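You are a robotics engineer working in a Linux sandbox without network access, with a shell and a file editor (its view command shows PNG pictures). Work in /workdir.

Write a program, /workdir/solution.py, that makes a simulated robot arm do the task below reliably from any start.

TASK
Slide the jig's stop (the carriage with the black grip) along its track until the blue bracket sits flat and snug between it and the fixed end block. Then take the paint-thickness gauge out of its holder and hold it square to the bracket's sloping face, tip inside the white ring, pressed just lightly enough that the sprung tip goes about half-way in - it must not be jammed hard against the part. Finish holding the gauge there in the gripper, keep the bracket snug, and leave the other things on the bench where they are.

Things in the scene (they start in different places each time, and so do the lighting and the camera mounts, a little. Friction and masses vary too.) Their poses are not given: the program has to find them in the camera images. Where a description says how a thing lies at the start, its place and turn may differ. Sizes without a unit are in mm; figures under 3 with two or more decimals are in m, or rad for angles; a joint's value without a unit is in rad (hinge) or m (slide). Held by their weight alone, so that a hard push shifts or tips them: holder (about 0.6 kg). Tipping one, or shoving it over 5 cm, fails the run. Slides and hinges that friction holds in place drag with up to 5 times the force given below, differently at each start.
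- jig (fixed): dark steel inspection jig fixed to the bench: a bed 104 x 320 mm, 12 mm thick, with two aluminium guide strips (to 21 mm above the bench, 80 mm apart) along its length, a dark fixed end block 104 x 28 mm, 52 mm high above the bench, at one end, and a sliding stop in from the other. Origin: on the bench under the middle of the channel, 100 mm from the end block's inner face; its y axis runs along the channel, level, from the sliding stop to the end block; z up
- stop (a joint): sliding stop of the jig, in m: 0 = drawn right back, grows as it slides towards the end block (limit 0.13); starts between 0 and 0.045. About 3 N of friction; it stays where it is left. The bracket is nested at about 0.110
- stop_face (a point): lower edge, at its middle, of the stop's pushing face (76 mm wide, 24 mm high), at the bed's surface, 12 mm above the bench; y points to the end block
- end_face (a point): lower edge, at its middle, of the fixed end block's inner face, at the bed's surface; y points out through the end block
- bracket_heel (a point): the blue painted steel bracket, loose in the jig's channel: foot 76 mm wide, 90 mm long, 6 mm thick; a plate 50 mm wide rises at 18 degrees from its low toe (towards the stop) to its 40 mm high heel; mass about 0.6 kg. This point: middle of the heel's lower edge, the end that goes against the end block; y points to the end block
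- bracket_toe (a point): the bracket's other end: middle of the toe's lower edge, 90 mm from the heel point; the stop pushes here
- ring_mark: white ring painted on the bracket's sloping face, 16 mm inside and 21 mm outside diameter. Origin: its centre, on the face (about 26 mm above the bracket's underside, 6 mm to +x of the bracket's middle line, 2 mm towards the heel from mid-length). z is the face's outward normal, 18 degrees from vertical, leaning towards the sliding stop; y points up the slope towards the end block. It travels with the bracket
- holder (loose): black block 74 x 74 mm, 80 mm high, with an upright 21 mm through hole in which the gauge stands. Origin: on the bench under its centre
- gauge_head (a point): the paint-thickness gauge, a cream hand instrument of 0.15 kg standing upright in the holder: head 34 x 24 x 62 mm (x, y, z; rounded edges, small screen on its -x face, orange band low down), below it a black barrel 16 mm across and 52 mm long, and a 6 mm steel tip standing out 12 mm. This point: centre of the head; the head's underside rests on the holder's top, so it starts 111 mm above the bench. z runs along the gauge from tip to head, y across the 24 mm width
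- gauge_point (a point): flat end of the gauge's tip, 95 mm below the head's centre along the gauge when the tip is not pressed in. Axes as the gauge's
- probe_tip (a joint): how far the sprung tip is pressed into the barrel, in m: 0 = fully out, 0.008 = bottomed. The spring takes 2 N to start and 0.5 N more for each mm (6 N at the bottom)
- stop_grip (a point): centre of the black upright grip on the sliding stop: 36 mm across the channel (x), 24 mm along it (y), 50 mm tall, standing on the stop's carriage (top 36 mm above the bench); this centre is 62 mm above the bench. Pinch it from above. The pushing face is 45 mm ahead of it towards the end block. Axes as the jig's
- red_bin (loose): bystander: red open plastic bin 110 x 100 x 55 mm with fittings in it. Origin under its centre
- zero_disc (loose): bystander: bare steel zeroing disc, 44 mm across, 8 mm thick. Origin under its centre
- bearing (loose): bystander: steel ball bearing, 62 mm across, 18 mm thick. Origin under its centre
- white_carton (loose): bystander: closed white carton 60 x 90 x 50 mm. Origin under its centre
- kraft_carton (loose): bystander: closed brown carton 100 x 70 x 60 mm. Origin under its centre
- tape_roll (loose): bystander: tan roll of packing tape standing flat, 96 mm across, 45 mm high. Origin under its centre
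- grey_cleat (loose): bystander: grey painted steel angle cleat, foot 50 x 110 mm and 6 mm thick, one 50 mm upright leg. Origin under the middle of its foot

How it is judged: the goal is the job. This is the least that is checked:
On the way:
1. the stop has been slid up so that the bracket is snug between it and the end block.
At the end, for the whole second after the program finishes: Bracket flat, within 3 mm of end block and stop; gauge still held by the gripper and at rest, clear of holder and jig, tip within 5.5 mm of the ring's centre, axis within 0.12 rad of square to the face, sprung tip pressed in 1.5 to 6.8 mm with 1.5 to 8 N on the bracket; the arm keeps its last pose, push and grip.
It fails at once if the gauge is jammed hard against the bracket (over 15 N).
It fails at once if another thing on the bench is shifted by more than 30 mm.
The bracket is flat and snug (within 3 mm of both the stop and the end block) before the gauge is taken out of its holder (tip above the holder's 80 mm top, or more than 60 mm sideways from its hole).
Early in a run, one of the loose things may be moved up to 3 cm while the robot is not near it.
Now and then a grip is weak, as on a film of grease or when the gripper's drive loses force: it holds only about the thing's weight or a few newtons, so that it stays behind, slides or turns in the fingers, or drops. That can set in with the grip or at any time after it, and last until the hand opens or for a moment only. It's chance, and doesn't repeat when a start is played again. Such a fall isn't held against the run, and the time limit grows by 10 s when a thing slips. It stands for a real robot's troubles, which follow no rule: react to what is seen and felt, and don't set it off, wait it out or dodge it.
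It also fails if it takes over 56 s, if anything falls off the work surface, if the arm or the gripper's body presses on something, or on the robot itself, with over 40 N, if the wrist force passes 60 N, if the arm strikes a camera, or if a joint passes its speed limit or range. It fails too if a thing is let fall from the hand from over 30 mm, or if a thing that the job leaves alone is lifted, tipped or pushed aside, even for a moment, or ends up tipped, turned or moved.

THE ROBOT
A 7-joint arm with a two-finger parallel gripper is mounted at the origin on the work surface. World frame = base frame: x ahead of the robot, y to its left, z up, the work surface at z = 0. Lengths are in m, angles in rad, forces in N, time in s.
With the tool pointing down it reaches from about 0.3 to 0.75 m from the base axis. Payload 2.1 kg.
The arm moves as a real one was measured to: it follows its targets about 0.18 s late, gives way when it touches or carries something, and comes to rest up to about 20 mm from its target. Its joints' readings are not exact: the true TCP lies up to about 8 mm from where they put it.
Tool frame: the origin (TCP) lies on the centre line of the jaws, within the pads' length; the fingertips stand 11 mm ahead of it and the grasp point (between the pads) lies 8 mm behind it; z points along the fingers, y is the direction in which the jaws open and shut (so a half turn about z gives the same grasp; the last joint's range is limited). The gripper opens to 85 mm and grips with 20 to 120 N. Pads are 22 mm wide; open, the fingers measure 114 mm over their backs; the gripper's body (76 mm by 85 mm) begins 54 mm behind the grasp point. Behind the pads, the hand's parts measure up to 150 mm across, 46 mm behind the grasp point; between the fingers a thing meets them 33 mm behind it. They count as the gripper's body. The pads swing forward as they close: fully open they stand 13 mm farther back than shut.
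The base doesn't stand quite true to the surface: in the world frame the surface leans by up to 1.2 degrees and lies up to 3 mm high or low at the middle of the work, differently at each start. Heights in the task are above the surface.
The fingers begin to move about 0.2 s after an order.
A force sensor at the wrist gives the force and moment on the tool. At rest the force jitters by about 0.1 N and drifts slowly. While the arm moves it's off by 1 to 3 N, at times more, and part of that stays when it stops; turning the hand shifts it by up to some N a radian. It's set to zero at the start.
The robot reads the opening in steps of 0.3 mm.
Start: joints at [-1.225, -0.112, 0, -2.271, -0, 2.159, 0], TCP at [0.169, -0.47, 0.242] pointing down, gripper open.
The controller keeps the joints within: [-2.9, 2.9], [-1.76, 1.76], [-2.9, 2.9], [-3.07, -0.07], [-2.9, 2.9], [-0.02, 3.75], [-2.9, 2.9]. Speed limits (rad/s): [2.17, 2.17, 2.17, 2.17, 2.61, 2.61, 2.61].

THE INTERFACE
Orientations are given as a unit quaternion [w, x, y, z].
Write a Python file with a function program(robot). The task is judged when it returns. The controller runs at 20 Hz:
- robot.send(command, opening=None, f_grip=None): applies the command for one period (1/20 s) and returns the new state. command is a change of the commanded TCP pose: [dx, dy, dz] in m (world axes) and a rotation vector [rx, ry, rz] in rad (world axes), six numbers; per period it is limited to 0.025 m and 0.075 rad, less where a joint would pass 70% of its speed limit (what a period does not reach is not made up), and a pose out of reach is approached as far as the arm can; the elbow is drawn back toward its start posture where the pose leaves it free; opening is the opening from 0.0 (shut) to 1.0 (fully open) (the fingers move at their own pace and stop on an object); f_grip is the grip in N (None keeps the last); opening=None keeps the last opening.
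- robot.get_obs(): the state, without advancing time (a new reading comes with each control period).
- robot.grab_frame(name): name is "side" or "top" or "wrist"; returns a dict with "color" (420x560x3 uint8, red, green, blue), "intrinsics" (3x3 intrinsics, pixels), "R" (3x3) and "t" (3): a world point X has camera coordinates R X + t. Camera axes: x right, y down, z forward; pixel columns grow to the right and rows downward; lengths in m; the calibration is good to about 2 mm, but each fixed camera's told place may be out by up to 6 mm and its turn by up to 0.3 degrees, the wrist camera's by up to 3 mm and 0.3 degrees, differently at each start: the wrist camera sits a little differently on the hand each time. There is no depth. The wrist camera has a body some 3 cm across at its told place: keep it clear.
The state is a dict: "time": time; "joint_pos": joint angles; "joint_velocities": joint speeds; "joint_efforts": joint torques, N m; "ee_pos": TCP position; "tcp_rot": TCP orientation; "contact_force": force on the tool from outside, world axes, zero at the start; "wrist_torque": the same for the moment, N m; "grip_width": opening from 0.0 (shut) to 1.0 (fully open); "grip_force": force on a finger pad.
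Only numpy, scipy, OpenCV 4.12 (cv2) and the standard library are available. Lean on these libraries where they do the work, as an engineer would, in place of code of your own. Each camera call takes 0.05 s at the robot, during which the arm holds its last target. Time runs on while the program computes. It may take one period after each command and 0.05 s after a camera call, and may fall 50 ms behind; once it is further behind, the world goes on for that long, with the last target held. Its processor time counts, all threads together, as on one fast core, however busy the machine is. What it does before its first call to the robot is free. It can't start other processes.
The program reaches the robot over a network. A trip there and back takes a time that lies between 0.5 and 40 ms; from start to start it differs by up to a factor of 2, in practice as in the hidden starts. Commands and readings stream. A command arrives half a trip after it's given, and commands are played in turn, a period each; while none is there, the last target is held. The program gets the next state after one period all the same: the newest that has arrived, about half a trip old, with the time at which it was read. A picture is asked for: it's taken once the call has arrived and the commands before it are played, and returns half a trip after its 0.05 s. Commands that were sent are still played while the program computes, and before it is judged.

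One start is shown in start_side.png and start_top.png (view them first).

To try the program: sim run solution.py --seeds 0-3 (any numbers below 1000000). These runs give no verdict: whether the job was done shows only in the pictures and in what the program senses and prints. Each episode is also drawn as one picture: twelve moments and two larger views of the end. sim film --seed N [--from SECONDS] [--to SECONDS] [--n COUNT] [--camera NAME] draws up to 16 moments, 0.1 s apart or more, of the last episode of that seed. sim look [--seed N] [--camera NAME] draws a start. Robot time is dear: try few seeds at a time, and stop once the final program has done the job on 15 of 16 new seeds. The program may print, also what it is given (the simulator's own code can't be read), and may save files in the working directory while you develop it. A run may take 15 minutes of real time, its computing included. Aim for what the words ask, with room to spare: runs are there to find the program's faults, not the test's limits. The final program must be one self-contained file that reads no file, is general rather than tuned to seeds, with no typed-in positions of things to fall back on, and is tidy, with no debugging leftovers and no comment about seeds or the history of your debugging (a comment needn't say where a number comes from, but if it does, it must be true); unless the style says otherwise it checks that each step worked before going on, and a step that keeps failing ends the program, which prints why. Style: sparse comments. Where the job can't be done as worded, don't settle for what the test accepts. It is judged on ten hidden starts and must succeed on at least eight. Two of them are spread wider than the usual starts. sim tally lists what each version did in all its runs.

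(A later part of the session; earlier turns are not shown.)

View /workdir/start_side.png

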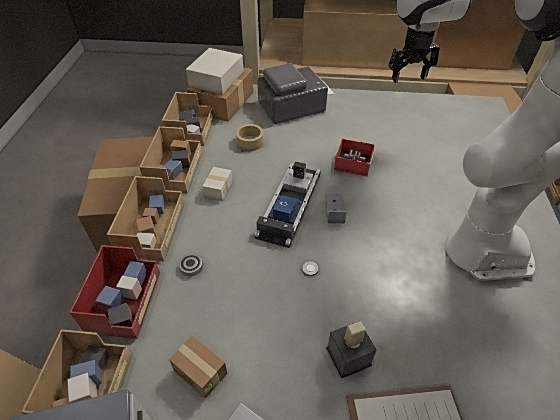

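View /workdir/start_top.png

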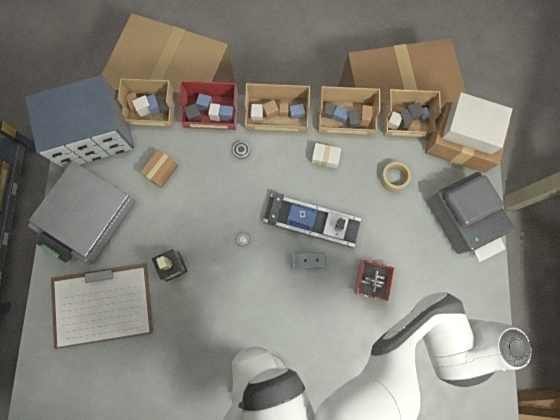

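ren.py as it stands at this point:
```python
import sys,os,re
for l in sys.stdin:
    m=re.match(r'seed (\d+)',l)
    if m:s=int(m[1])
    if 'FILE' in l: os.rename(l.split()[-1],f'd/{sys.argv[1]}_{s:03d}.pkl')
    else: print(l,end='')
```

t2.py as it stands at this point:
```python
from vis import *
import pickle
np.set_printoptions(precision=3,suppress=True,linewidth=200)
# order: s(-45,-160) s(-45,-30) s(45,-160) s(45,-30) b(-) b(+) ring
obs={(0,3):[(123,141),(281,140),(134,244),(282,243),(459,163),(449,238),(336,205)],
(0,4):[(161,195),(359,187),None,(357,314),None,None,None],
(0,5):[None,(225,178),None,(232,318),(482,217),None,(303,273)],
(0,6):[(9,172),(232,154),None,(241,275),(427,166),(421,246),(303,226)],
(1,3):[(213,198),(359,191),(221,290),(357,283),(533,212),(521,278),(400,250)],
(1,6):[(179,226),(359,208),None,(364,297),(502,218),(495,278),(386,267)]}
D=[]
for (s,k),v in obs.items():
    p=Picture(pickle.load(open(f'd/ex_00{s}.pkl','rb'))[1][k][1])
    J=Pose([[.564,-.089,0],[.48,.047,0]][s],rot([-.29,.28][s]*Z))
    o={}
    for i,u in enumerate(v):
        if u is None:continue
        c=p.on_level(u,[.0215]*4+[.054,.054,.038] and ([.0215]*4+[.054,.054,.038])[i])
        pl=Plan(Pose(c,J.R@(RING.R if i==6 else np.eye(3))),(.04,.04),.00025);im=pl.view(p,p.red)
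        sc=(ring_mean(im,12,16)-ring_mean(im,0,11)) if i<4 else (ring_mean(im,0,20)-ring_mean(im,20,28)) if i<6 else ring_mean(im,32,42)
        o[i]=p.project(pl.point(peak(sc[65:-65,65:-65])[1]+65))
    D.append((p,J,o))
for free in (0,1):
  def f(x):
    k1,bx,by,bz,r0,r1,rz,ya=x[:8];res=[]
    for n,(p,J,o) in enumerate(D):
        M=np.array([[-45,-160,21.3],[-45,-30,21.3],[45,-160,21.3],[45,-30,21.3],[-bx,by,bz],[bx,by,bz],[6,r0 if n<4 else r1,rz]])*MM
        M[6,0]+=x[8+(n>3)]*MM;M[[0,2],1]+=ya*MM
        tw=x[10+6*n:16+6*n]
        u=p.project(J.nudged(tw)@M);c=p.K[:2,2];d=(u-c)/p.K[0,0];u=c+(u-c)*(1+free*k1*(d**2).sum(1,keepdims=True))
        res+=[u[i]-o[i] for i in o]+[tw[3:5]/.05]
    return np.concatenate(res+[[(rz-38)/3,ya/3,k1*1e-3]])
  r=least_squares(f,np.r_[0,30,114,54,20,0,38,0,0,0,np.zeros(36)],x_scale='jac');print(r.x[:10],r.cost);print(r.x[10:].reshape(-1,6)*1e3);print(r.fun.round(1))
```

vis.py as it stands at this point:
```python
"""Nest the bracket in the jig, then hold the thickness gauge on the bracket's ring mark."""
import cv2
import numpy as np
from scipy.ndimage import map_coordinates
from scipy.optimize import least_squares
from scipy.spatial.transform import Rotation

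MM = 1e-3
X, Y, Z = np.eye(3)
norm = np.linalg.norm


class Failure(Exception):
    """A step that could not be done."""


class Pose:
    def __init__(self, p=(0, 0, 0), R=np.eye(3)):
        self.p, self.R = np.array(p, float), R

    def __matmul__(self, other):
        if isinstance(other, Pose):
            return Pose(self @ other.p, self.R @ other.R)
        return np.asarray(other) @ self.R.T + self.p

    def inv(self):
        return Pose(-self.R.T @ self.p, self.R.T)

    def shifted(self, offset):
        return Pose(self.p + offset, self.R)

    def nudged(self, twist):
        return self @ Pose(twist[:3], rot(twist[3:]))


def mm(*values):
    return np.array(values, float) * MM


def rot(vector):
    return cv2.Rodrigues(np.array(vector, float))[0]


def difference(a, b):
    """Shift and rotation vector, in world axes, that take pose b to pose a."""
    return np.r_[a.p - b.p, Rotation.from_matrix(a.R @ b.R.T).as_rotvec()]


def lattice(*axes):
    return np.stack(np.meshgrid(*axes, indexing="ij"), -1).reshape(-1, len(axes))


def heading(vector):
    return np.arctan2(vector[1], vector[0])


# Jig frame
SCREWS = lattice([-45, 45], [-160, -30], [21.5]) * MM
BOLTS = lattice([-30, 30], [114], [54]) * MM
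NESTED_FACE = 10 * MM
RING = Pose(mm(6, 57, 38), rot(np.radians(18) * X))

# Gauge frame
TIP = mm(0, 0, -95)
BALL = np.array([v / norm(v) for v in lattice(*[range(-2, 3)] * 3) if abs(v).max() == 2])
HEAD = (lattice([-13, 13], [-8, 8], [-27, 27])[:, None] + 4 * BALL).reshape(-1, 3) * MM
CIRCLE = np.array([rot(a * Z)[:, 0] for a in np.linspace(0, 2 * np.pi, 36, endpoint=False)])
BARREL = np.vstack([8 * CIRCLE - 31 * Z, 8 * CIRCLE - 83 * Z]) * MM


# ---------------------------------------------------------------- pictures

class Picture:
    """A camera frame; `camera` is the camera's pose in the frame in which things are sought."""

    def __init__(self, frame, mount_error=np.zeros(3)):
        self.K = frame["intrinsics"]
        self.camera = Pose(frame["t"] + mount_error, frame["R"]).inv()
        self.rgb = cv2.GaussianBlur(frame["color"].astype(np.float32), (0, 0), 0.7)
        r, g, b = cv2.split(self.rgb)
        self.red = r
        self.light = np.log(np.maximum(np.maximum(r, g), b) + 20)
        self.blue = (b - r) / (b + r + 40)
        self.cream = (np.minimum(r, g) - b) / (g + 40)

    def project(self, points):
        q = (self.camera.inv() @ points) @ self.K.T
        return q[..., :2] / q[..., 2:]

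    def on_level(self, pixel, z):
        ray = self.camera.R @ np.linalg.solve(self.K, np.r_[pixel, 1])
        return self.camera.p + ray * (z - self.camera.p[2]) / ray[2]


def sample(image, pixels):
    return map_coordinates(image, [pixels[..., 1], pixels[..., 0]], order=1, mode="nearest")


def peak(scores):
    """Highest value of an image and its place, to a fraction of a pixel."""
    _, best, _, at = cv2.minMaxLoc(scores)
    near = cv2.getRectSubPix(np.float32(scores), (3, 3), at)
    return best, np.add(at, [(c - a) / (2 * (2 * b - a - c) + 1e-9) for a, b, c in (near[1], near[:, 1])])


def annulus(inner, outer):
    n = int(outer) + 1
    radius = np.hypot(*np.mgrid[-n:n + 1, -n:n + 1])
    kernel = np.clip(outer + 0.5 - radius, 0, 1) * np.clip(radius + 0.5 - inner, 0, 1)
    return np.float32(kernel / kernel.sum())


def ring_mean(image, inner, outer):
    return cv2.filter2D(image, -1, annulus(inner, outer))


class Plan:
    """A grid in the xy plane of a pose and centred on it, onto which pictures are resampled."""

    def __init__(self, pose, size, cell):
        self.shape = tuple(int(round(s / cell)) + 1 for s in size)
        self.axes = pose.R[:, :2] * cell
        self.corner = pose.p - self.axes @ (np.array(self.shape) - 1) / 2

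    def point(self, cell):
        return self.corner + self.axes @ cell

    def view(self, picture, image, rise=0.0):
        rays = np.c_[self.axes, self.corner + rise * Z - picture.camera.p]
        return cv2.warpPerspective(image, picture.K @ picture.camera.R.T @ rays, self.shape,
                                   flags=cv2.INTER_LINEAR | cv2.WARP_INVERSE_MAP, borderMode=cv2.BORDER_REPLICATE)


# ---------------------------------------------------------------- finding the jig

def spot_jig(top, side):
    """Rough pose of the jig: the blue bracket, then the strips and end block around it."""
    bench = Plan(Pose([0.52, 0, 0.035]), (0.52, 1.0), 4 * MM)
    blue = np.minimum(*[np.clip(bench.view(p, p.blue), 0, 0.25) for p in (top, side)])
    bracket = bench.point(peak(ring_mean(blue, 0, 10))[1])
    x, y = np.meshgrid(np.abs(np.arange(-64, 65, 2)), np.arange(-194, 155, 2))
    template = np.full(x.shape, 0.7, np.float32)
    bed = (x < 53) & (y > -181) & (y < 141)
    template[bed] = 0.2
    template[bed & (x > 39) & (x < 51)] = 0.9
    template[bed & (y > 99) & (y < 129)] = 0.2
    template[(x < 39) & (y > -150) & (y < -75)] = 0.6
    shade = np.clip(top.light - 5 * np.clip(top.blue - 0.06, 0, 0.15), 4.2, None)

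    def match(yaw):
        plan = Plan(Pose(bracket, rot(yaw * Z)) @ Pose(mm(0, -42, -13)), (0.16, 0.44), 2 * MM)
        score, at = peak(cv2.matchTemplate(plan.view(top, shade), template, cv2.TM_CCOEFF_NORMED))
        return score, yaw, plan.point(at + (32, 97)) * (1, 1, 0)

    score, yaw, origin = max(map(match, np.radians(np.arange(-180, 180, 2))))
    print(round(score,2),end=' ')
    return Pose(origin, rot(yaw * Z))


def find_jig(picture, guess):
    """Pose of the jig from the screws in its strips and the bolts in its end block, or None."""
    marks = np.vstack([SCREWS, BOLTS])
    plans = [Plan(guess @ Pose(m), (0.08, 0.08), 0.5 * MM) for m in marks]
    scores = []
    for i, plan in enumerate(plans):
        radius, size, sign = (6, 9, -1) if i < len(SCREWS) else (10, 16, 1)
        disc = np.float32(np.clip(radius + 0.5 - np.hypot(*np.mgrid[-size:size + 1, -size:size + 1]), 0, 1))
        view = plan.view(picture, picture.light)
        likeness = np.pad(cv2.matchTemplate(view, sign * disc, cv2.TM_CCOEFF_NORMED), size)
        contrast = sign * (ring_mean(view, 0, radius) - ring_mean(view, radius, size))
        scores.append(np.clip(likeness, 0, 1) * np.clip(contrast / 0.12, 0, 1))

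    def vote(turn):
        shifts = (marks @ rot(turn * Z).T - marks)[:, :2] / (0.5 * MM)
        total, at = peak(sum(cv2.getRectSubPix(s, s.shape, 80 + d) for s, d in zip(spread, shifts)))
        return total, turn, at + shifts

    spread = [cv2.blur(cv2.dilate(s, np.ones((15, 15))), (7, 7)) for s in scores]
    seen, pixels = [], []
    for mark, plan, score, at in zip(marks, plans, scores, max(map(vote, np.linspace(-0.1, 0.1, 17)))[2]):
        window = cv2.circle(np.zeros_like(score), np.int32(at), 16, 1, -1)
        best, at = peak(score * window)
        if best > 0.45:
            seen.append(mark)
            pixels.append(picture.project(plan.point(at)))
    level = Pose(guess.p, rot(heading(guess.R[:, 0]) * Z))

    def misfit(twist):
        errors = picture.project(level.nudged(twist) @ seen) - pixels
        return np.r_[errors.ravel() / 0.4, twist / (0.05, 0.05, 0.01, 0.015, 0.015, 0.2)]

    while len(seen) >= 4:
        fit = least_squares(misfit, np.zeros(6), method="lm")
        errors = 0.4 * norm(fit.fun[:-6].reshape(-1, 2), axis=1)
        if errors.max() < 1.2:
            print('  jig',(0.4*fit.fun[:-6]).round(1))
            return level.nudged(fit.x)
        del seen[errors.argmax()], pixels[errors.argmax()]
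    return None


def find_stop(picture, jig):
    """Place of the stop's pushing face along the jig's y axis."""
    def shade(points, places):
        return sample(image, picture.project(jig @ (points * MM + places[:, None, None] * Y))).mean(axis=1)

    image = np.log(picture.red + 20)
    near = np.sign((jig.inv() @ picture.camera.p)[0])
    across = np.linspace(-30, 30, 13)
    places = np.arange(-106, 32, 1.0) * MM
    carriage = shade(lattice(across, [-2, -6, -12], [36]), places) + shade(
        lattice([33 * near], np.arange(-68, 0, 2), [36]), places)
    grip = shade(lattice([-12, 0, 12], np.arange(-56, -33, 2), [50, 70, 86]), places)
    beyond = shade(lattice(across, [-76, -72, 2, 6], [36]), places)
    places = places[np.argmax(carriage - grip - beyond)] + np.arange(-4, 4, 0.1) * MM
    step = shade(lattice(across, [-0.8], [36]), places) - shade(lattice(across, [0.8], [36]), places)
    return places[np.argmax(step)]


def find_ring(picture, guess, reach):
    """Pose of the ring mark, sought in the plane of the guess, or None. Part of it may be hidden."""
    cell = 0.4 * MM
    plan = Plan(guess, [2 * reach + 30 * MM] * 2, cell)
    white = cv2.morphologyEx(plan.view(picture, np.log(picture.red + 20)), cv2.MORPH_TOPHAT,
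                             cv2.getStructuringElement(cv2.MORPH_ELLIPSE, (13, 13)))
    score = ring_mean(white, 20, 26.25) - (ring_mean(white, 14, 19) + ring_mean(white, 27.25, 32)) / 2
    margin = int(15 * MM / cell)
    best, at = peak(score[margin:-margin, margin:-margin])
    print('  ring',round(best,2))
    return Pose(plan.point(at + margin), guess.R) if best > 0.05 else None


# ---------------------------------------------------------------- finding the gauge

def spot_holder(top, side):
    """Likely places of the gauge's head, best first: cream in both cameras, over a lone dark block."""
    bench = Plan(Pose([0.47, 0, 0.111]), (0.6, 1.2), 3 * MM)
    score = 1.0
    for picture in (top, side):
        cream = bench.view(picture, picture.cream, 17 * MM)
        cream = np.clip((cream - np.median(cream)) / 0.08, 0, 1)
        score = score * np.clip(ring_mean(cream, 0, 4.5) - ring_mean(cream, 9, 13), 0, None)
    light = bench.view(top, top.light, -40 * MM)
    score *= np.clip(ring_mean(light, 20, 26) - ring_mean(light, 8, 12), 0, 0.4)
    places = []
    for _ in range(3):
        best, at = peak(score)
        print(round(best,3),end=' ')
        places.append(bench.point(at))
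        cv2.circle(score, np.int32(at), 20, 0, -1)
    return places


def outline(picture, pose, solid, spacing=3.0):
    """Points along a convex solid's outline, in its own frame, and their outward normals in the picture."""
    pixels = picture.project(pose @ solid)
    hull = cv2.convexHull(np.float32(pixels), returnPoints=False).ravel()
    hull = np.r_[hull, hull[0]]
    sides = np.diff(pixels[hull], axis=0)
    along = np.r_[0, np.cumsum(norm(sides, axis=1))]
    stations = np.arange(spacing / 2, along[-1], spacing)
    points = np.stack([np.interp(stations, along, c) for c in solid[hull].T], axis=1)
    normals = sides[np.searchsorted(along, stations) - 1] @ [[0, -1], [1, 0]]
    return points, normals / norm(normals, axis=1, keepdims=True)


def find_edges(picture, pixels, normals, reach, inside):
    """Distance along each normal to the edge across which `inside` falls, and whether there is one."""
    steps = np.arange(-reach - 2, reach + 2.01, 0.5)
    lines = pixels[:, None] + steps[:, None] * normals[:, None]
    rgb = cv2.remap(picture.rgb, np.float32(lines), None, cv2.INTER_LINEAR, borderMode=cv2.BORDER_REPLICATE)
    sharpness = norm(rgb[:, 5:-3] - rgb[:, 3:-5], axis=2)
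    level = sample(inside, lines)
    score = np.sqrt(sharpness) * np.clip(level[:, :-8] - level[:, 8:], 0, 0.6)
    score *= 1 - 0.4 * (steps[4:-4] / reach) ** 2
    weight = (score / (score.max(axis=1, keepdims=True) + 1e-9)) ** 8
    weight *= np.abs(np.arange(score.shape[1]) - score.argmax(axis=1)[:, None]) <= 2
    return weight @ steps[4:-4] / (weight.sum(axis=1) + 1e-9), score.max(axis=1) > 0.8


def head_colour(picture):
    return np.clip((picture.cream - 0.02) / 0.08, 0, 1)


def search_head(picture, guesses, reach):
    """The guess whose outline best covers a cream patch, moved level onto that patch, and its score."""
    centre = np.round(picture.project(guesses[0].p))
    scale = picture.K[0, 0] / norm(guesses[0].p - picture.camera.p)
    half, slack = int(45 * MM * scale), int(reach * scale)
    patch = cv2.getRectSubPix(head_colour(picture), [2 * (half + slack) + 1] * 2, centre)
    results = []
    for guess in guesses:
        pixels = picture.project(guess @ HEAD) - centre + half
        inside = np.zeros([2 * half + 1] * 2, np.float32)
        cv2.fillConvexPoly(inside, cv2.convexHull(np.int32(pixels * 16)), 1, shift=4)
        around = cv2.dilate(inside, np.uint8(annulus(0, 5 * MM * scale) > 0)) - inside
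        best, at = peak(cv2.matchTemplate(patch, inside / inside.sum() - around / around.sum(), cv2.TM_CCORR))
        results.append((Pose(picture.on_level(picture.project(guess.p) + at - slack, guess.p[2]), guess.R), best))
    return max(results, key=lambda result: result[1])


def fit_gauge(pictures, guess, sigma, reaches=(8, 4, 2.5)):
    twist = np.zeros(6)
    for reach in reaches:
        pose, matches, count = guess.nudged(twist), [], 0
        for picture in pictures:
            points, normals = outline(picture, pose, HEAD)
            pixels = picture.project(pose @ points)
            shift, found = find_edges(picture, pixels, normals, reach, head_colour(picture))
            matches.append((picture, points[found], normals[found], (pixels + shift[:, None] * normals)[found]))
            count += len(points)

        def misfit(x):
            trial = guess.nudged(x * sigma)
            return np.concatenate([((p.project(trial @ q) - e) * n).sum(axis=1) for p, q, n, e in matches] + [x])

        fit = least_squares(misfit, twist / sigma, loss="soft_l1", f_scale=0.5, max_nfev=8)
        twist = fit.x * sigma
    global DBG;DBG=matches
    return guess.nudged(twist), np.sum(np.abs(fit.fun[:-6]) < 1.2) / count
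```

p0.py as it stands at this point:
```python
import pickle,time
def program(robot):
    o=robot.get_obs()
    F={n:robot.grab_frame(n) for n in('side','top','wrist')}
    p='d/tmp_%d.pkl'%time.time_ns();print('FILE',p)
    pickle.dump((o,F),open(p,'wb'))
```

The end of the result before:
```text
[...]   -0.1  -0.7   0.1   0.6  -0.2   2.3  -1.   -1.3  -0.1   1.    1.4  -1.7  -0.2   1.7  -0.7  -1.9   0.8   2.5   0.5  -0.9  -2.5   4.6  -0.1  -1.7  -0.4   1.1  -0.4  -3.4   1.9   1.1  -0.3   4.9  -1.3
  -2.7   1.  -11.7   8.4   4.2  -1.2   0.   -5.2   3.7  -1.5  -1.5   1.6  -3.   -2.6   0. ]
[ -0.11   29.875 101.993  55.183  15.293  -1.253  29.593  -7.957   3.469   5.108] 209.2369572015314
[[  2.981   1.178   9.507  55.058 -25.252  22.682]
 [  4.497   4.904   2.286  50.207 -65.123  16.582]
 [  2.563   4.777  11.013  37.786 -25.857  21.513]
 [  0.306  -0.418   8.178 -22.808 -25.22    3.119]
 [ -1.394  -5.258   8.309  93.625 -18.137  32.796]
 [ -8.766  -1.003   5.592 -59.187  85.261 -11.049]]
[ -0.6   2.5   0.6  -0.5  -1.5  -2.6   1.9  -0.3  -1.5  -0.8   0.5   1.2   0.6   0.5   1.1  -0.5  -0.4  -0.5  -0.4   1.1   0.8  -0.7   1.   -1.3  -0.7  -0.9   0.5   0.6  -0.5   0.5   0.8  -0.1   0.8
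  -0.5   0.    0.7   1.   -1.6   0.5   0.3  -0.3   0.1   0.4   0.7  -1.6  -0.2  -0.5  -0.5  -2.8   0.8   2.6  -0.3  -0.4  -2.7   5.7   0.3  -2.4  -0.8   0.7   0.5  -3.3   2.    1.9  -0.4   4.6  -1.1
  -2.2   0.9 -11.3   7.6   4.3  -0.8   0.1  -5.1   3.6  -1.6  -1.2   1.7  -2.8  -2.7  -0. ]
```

```bash
cd /workdir; sed -i 's/(359,208),None,(364,297)/(343,209),None,(344,297)/' t2.py; cat >> t2.py <<'E'
R=[]
for p,J,o in D:
    im=p.rgb.copy()
    for u in o.values():cv2.circle(im,np.int32(u+.5),2,(255,0,0),-1)
    R.append(im)
cv2.imwrite('m.png',np.vstack([np.hstack(R[:3]),np.hstack(R[3:])])[...,::-1].astype(np.uint8))
E
python3 t2.py
```

View /workdir/m.png

```text
[  0.     29.717 102.122  54.271  14.028   2.24   39.764  -0.425   0.114   0.269] 13.749939100062456
[[  3.928  -0.748   6.026  -1.791 -13.664  12.833]
 [  1.999   2.511   4.02    0.851 -12.303  14.085]
 [  3.138   3.694   6.829 -11.2    -7.671  15.832]
 [  1.523   0.462   3.939  -3.018 -14.028  13.167]
 [ -0.004 -10.6     1.151  -6.038   3.364   4.504]
 [ -4.855  -6.593  -6.348  33.199  79.141  25.374]]
[-0.2  0.5  0.2  0.1 -0.3 -0.4  0.6 -0.3 -0.3 -0.2  0.1  0.5 -0.  -0.2 -0.  -0.3 -0.1 -0.2 -0.2  0.4  0.3 -0.2  0.  -0.2 -0.  -0.3  0.2 -0.  -0.1 -0.  -0.1  0.4 -0.2 -0.2 -0.1  0.1 -0.1 -0.   0.3
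 -0.5 -0.4  0.   0.3  0.5  0.1 -0.3 -0.1 -0.3 -0.3  0.1 -0.1 -0.1 -0.2 -0.6  0.6 -0.3 -0.7 -0.2  0.3  0.1  0.5  0.9 -0.1  0.1  1.2 -0.1 -0.3 -0.5 -1.4  2.8  1.4  0.5 -0.5 -1.6 -0.7 -1.   0.7  1.6
  0.6 -0.1  0. ]
[ -0.011  29.777 102.355  54.701  14.011   2.263  39.705  -0.485   0.174   0.324] 13.656323504406593
[[  3.868  -0.829   6.009  -4.989 -13.548  12.487]
 [  1.95    2.531   4.309   1.83  -13.127  14.301]
 [  3.198   3.617   6.788 -13.707  -8.843  15.382]
 [  1.38    0.113   4.262 -11.8   -13.392  11.517]
 [ -0.191 -10.521   1.718  -2.833   2.834   5.69 ]
 [ -4.899  -6.582  -6.13   34.353  78.508  25.822]]
[-0.2  0.5  0.2  0.1 -0.3 -0.4  0.5 -0.3 -0.3 -0.1  0.2  0.5 -0.1 -0.2 -0.1 -0.3 -0.1 -0.2 -0.2  0.4  0.3 -0.2  0.  -0.3  0.  -0.3  0.2 -0.  -0.1 -0.1 -0.1  0.4 -0.3 -0.2 -0.1  0.2 -0.1 -0.1  0.2
 -0.4 -0.3  0.1  0.2  0.5  0.1 -0.3 -0.2 -0.3 -0.4  0.1 -0.1 -0.1 -0.1 -0.6  0.7 -0.3 -0.7 -0.3  0.3  0.2  0.6  1.  -0.1  0.1  1.1 -0.1 -0.3 -0.5 -1.3  2.8  1.4  0.5 -0.5 -1.5 -0.7 -1.   0.7  1.6
  0.6 -0.2 -0. ]
```

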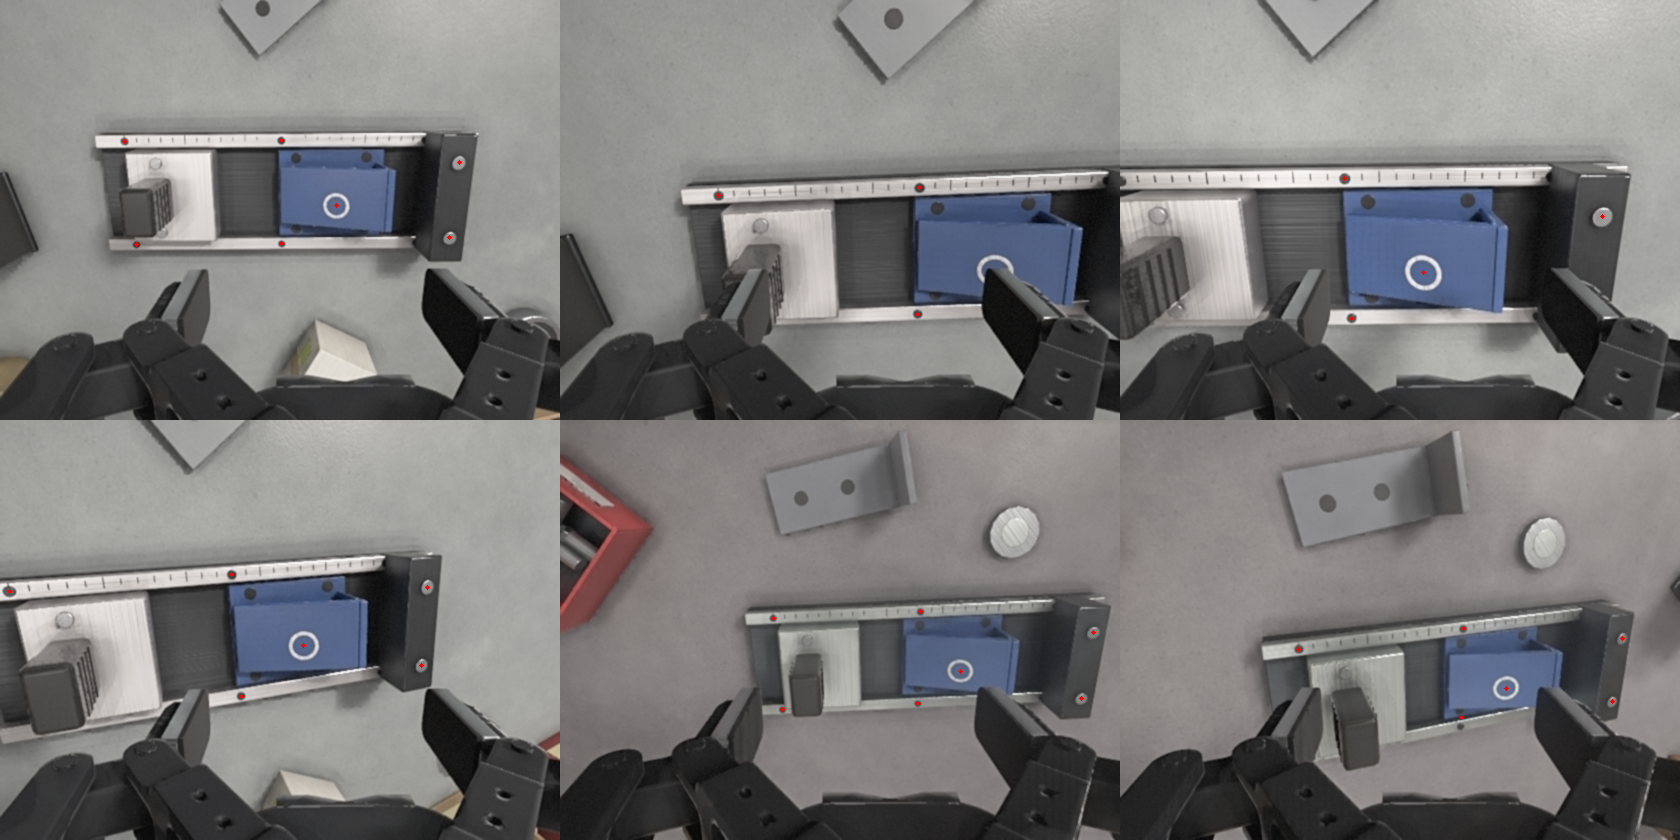

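```bash
cd /workdir; sed -i 's/(344,297)/(341,306)/; s/,-160,21/,-148,21/g; s/,-30,21/,-18,21/g' t2.py; cat >> t2.py <<'E'
R=[]
for n,z in((0,.052),(2,.052),(0,.021),(4,.036)):
    p,J,o=D[n];J=J.nudged(r.x[10+6*n:16+6*n])
    im=Plan(J@Pose([0,0,z]),(.12,.38),.00025).view(p,p.rgb).astype(np.uint8).transpose(1,0,2).copy()
    for y in list(range(-180,101,10))+[128]:
        cv2.line(im,(760+4*y,0),(760+4*y,300),(255,0,0));cv2.putText(im,str(y),(762+4*y,20),0,.35,(255,0,0))
    R.append(im)
cv2.imwrite('m.png',np.vstack(R)[...,::-1])
E
python3 t2.py
```

View /workdir/m.png

```text
[  0.     29.754 115.172  52.496  26.371  14.346  38.005   1.313   0.465  -0.405] 0.6265977572949477
[[  3.819 -13.319   7.075 -13.771  -6.982   9.961]
 [  1.17  -10.044   5.861  -4.366   1.561  14.871]
 [  3.515  -8.296   6.799  -6.293  -5.889  14.432]
 [  1.139 -12.11    5.624 -11.491  -2.291  12.006]
 [ -0.744 -23.587   3.541 -14.759  14.59    0.292]
 [ -3.727 -22.883   0.184  -8.678  22.452   3.354]]
[-0.   0.  -0.1  0.  -0.  -0.   0.1 -0.1 -0.   0.   0.   0.1 -0.  -0.  -0.3 -0.1 -0.  -0.1 -0.1  0.1  0.1 -0.  -0.1  0.  -0.  -0.   0.1 -0.  -0.   0.  -0.   0.1 -0.1 -0.1  0.   0.  -0.1 -0.1  0.
 -0.  -0.   0.   0.   0.   0.  -0.  -0.2 -0.  -0.  -0.  -0.1  0.   0.  -0.1 -0.   0.1 -0.1 -0.1  0.1 -0.   0.1  0.1 -0.3  0.3 -0.1 -0.2 -0.1  0.3  0.4 -0.  -0.   0.  -0.  -0.  -0.1 -0.1 -0.2  0.4
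  0.   0.4  0. ]
[  0.003  29.739 115.11   52.381  26.374  14.34   38.018   1.331   0.45   -0.417] 0.6201369390230045
[[  3.838 -13.298   7.065 -12.951  -7.022  10.046]
 [  1.18  -10.05    5.791  -4.615   1.8    14.816]
 [  3.501  -8.277   6.801  -5.677  -5.543  14.542]
 [  1.184 -12.02    5.507  -9.226  -2.455  12.435]
 [ -0.701 -23.609   3.409 -15.586  14.713  -0.025]
 [ -3.725 -22.888   0.137  -8.967  22.714   3.281]]
[-0.   0.  -0.1  0.   0.  -0.   0.1 -0.1 -0.  -0.   0.   0.1 -0.  -0.  -0.3 -0.1 -0.  -0.1 -0.1  0.1  0.1 -0.  -0.1  0.  -0.  -0.   0.1 -0.  -0.   0.  -0.   0.1 -0.1 -0.1 -0.   0.  -0.1 -0.   0.1
 -0.1 -0.   0.   0.   0.1  0.  -0.  -0.2 -0.   0.  -0.  -0.1  0.   0.  -0.1 -0.1  0.1 -0.1 -0.1  0.1 -0.   0.1  0.1 -0.3  0.3 -0.1 -0.2 -0.1  0.3  0.4 -0.  -0.   0.  -0.  -0.1 -0.1 -0.1 -0.2  0.5
  0.   0.4  0. ]
```

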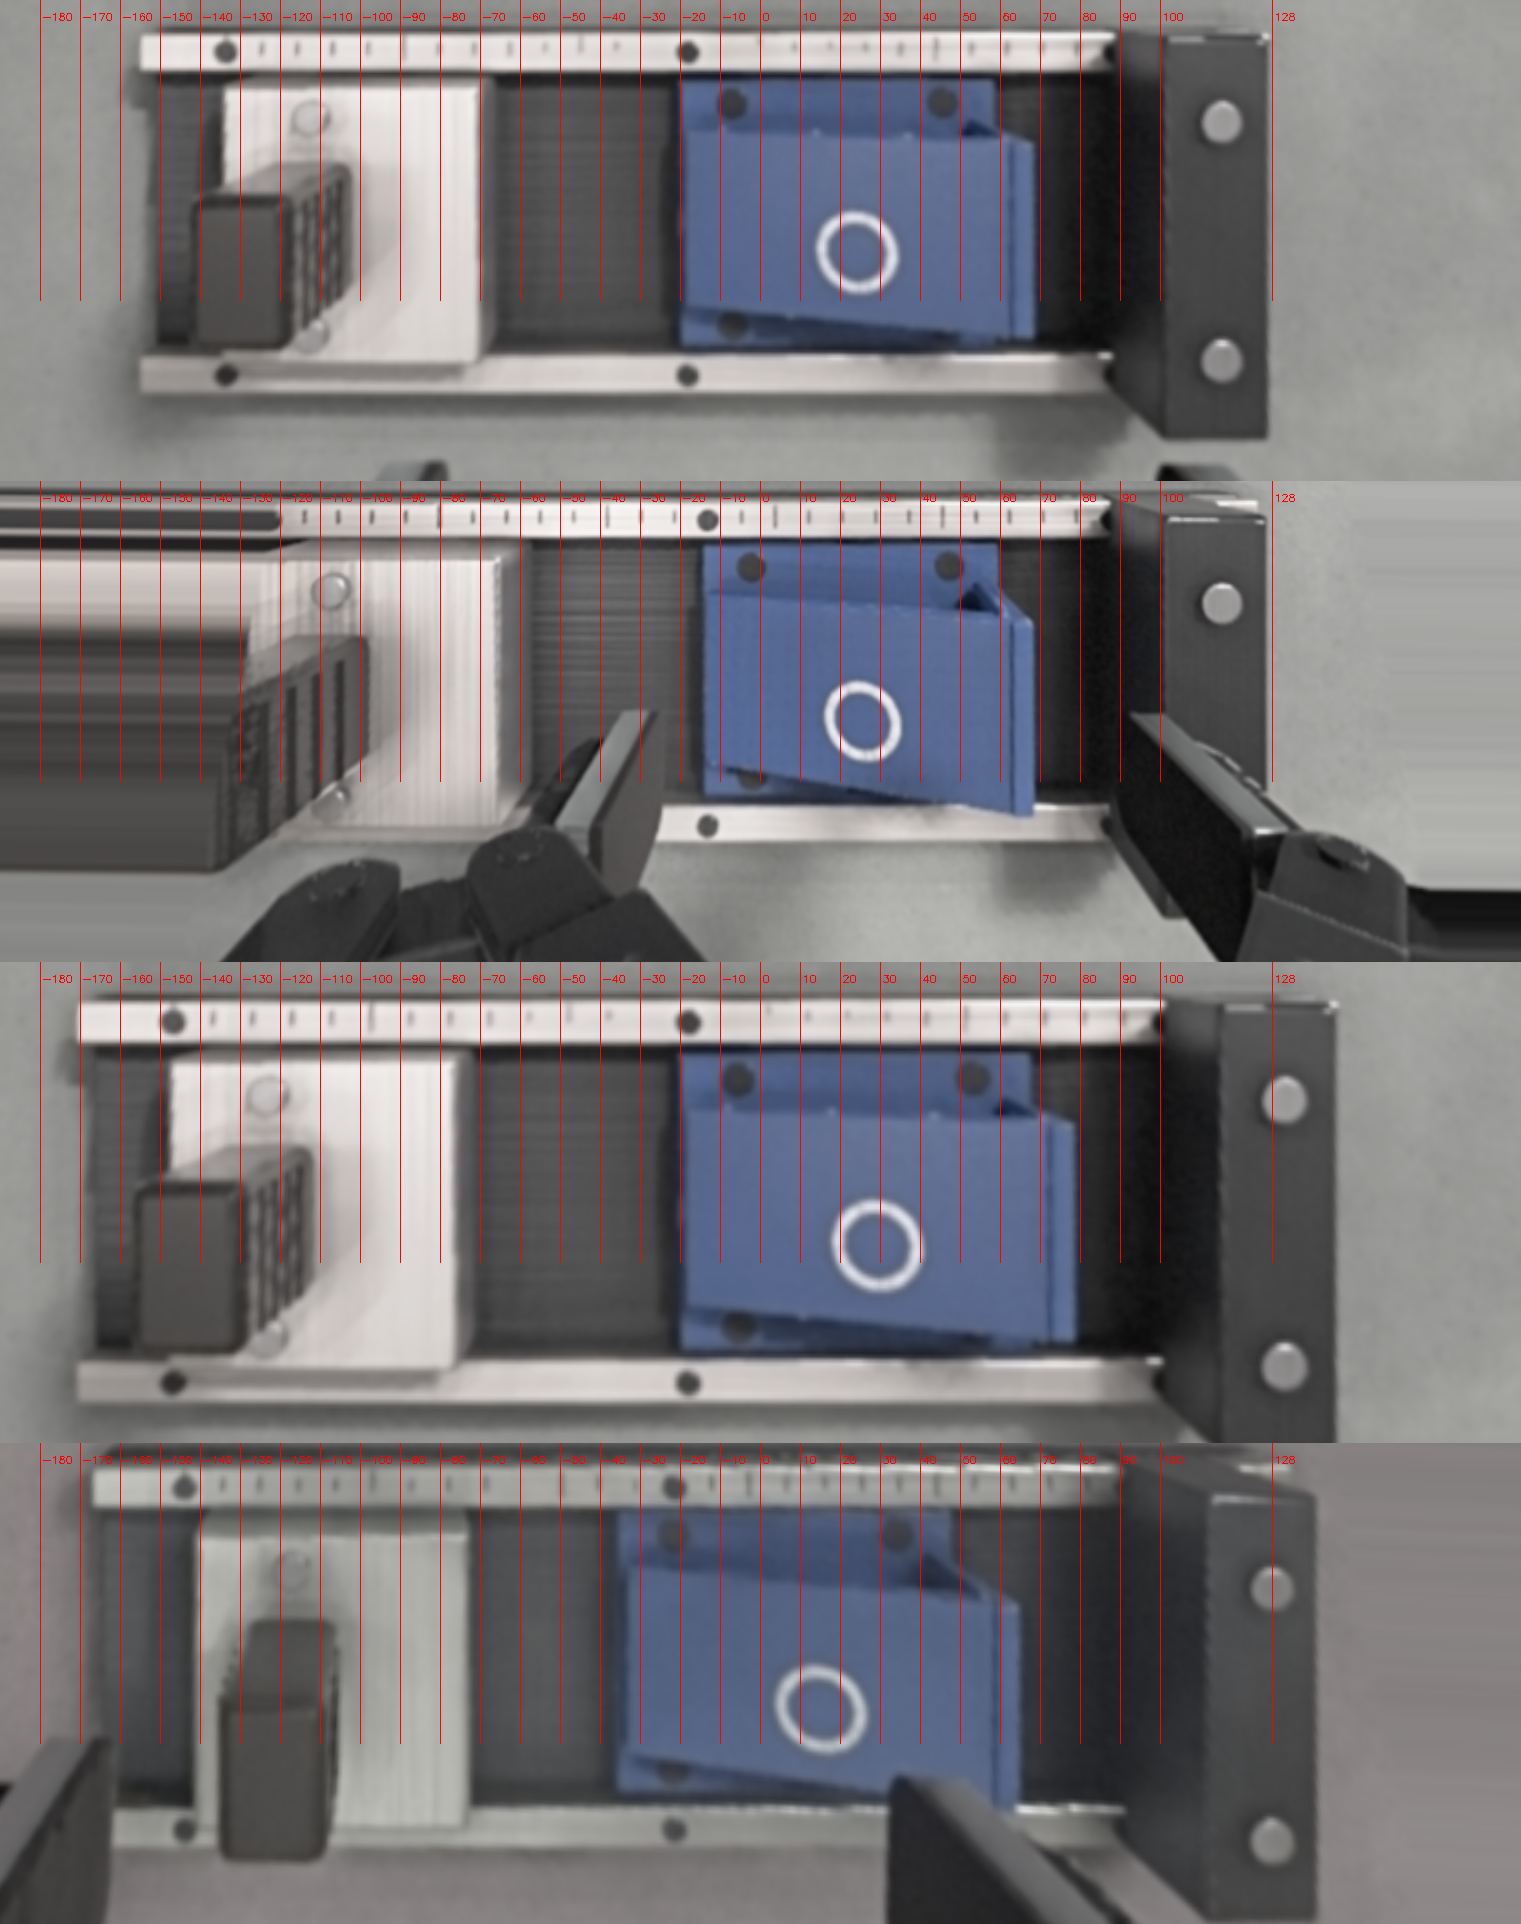

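```bash
cd /workdir; python3 - <<'E'
s=open('vis.py').read()
s=s.replace("lattice([-45, 45], [-160, -30], [21.5])","lattice([-45.5, 45.5], [-150, -20], [21.3])").replace("[114], [54]","[114], [53]")
s=s.replace("np.arange(-194, 155, 2)","np.arange(-188, 161, 2)").replace("(y > -181) & (y < 141)","(y > -175) & (y < 147)").replace("(32, 97)","(32, 94)")
s=s.replace("np.arange(-68, 0, 2)","np.arange(-66, 0, 2)").replace("[-76, -72, 2, 6]","[-74, -70, 2, 6]")
s='\n'.join(l for l in s.split('\n') if 'print(' not in l)
open('vis.py','w').write(s)
E
cat > act.py <<'E'


# ---------------------------------------------------------------- the arm

DOWN = np.diag([1.0, -1.0, -1.0])


def between(a, b, share):
    d = share * difference(b, a)
    return Pose(a.p + d[:3], rot(d[3:]) @ a.R)


class Arm:
    """Follows goal poses; an integrated trim takes out the arm's sag and stiction."""

    def __init__(self, robot):
        self.robot = robot
        self.read(robot.get_obs())
        self.goal = self.sent = self.due = self.pose
        self.pending = [self.pose] * 2
        self.trim = np.zeros(6)
        self.opening, self.grip = 1.0, 60.0
        self.mount = self.pose.inv() @ self.look().camera

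    def read(self, state):
        self.time = state["time"]
        self.pose = Pose(state["ee_pos"], Rotation.from_quat(state["tcp_rot"], scalar_first=True).as_matrix())
        self.force = np.array(state["contact_force"])
        self.width = state["grip_width"] * 85 * MM
        self.still = np.abs(state["joint_velocities"]).max() < 0.02

    def look(self, camera="wrist"):
        return Picture(self.robot.grab_frame(camera))

    def step(self, goal=None, gain=0.15):
        self.goal = goal or self.goal
        self.trim += gain * np.clip(difference(self.due, self.pose), -0.012, 0.012)
        change = difference(Pose(self.goal.p + self.trim[:3], rot(self.trim[3:]) @ self.goal.R), self.sent)
        change /= max(1, norm(change[:3]) / 0.024, norm(change[3:]) / 0.07)
        self.sent = Pose(self.sent.p + change[:3], rot(change[3:]) @ self.sent.R)
        self.read(self.robot.send(change, self.opening, self.grip))
        self.pending.append(self.goal)
        self.due = between(self.due, self.pending.pop(0), 0.37)

    def wait(self, seconds, gain=0.15):
        forces = []
        for _ in range(round(seconds * 20)):
            self.step(gain=gain)
            forces.append(self.force)
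        return np.mean(forces, axis=0)

    def move(self, target, speed=0.4, within=2 * MM):
        start = self.goal
        d = difference(target, start)
        seconds = max(1.5 * norm(d[:3]) / speed, 1.5 * norm(d[3:]) / 1.1, np.sqrt(6 * norm(d[:3]) / 1.5))
        for u in np.linspace(0, 1, int(seconds * 20) + 3)[1:]:
            goal = between(start, target, u * u * (3 - 2 * u))
            self.step(goal, 0.15 / (1 + norm(goal.p - self.goal.p) / (3 * MM)))
        for _ in range(30 if within else 0):
            error = difference(target, self.pose)
            if norm(error[:3]) < within and norm(error[3:]) < 8 * within and self.still:
                break
            self.step()

    def fingers(self, opening, gain=0.0):
        self.opening = opening
        self.wait(0.35, gain)
        for _ in range(15):
            width = self.width
            self.wait(0.1, gain)
            if abs(self.width - width) < 0.4 * MM:
                break


def view_jig(arm, jig, y):
    arm.move(jig @ Pose(mm(15, y, 200), DOWN), within=4 * MM)
    picture = arm.look()
    jig = find_jig(picture, jig)
    face = find_stop(picture, jig)
    ring = find_ring(picture, jig @ RING, 0.01)
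    print(arm.time, 'jig', jig.p*1e3, Rotation.from_matrix(jig.R).as_rotvec(), 'face', face*1e3, ring and jig.inv() @ ring.p*1e3)
    return jig, face, ring


def slide_stop(arm, jig, face):
    along = jig.R[:, 1]
    hold = jig @ Pose(mm(0, -45, 60) + face * Y, DOWN)
    arm.opening = 0.65
    arm.move(hold.shifted(50 * MM * Z), within=None)
    arm.move(hold, 0.15)
    rest = arm.wait(0.1)
    arm.fingers(0.0)
    print(arm.time, 'width', arm.width)
    travel = NESTED_FACE - face
    drags = []
    places = []
    for _ in range(160):
        force = arm.force - rest
        push = -force @ along
        places.append((arm.pose.p - hold.p) @ along)
        left = travel - places[-1]
        if left > 6 * MM:
            drags.append(push)
        if push > 32 or (left < 6 * MM and push > np.median(drags[-8:]) + 12):
            break
        arm.trim[:3] += 0.06 * MM * (force + push * along)
        arm.step(arm.goal.shifted(along * np.clip(left / 10, 1 * MM, 3.5 * MM)), gain=0)
    print(arm.time, 'left', left, 'push', push, 'drag', np.median(drags[-8:]), force)
    arm.move(arm.goal.shifted(along * ((arm.pose.p - arm.sent.p) @ along)), within=None)
    arm.goal = arm.due = arm.pose
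    arm.pending = [arm.pose] * 2
    arm.trim = difference(arm.sent, arm.pose)
    arm.fingers(0.65)
    arm.move(arm.goal.shifted(50 * MM * Z), within=None)
    arm.opening = 1.0


def program(robot):
    np.set_printoptions(precision=3, suppress=True, linewidth=200)
    arm = Arm(robot)
    top, side = arm.look("top"), arm.look("side")
    jig, head = spot_jig(top, side), spot_holder(top, side)[0]
    jig, face, ring = view_jig(arm, jig, -40)
    slide_stop(arm, jig, face)
    jig, face, ring = view_jig(arm, jig, -5)

    arm.move(Pose(head + mm(55, 14, 100), DOWN), within=4 * MM)
    first = arm.look()
    gauge, score = search_head(first, [Pose(head, rot(a * Z)) for a in np.radians(np.arange(-90, 90, 10))], 0.045)
    sigma = np.array([0.01, 0.01, 0.005, 0.005, 0.005, 0.2])
    gauge, q = fit_gauge([first], gauge, sigma)
    print(arm.time, gauge.p*1e3, Rotation.from_matrix(gauge.R).as_rotvec(), score, q)
    hold = Pose(mm(0, 0, 10), rot(-np.radians(22) * Y) @ DOWN) @ Pose(mm(0, 0, 8))
    arm.move((gauge @ hold).shifted(55 * MM * Z))
    gauge, q = fit_gauge([first, arm.look()], gauge, sigma)
    print(arm.time, gauge.p*1e3, Rotation.from_matrix(gauge.R).as_rotvec(), score, q)
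    arm.move(gauge @ hold, 0.15, 1 * MM)
    arm.look()
    arm.fingers(0.0)
    arm.look()
    held = arm.pose.inv() @ gauge
    held.p[1] = 0
    print(arm.time, 'width', arm.width)
    arm.move(arm.goal.shifted(95 * MM * Z), 0.15, 4 * MM)
    arm.look()
    at = lambda h: ring @ Pose(h * MM * Z - TIP) @ held.inv()
    over = at(15)
    arm.move(Pose(np.r_[over.p[:2], arm.goal.p[2]], over.R), within=4 * MM)
    arm.look()
    arm.move(over, 0.15, 1 * MM)
    r2 = find_ring(arm.look(), ring, 0.01)
    print(arm.time, ring.inv() @ r2.p*1e3)
    ring = r2
    rest = arm.wait(0.3)
    for h in np.arange(15, -12, -0.4):
        arm.step(at(h))
        if (arm.force - rest) @ ring.R[:, 2] > 3.5:
            break
    arm.wait(1.5, 0)
    arm.look()
E
cat > harness.py <<'E'


import pickle as _pk, time as _tm, traceback as _tb
_program = program
class _Rec:
    def __init__(s, r): s.r = r; s.L = []; s.P = []
    def get_obs(s): return s.r.get_obs()
    def send(s, c, opening=None, f_grip=None):
        o = s.r.send(c, opening, f_grip); s.L.append((np.array(c), opening, o)); return o
    def grab_frame(s, n):
        f = s.r.grab_frame(n); s.P.append((n, f, s.r.get_obs())); return f
def program(robot):
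    np.set_printoptions(precision=3, suppress=True, linewidth=200)
    r = _Rec(robot)
    try: _program(r)
    except Exception: print(_tb.format_exc())
    finally:
        p = 'd/tmp_%d.pkl' % _tm.time_ns(); print('FILE', p)
        _pk.dump((r.L, r.P), open(p, 'wb'))
E
cat > go.sh <<'E'
cat vis.py act.py harness.py > dev.py; sim run dev.py --seeds $1 | python3 ren.py run
E
cat > show.py <<'E'
import sys,pickle,cv2,numpy as np
r=[]
for s in sys.argv[2:]:
    L,P=pickle.load(open(f'd/run_{int(s):03d}.pkl','rb'))
    for i in eval('np.arange(len(P))[%s]'%sys.argv[1]):
        n,f,o=P[i];r.append(cv2.putText(f['color'].copy(),'%s #%d %.1f'%(s,i,o['time']),(5,20),0,.6,(255,0,0),2))
while len(r)%3:r.append(r[0]*0)
cv2.imwrite('m.png',np.vstack([np.hstack(r[i:i+3]) for i in range(0,len(r),3)])[...,::-1])
E
sh go.sh 0-1; python3 show.py 3: 1
```

View /workdir/m.png

```text
seed 0: ran (35.98 s, 0.27 s of it while the program computed)
  peaks (forces smoothed over 0.04 s; joint_speed as a share of its limit): {'wrist_N': 20.03, 'joint_speed': 0.51}
  printed:
    4.0 jig [ 564.111 -101.594    3.829] [-0.009 -0.003 -0.279] face -76.1 None
    7.7333 width 0.023265515222482436
    11.1333 left -0.006434352211994995 push 19.10430620478777 drag 7.004242370328793 [ -7.299 -17.745   4.199]
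    14.4333 jig [ 564.657 -101.641    4.843] [-0.01  -0.003 -0.279] face 9.500000000000005 [ 6.801 56.866 37.957]
    17.1167 [ 501.762 -393.452  113.934] [-0.     0.    -0.305] 0.8155839443206787 0.9552238805970149
    19.5083 [ 501.73  -390.879  114.876] [ 0.085  0.016 -0.338] 0.8155839443206787 0.5909090909090909
    22.6333 width 0.023265515222482436
    30.0333 [-1.726  5.539 -0.   ]
seed 1: ran (38.21 s, 0.24 s of it while the program computed)
  peaks (forces smoothed over 0.04 s; joint_speed as a share of its limit): {'wrist_N': 20.68, 'joint_speed': 0.72}
  printed:
    4.2417 jig [488.384  26.279   2.403] [-0.012  0.01   0.281] face -75.69999999999999 None
    7.9833 width 0.023265515222482436
    11.3333 left -0.008995530518293868 push 19.64133066314409 drag 7.394511464474869 [  5.772 -18.783  -0.407]
    15.0833 jig [489.007  26.359   2.825] [-0.014  0.01   0.281] face 9.500000000000005 [ 5.524 56.805 37.936]
    17.925 [359.617 292.893 114.29 ] [-0.002  0.001 -0.579] 0.688862144947052 0.9552238805970149
    20.575 [359.894 295.034 110.215] [ 0.017  0.036 -0.6  ] 0.688862144947052 0.43452380952380953
    23.7667 width 0.023265515222482436
    31.5 [-1.805  4.02   0.   ]
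seed 0 drawn, picture: /workdir/pics/film_22_0.png
seed 1 drawn, picture: /workdir/pics/film_22_1.png
2 run
```

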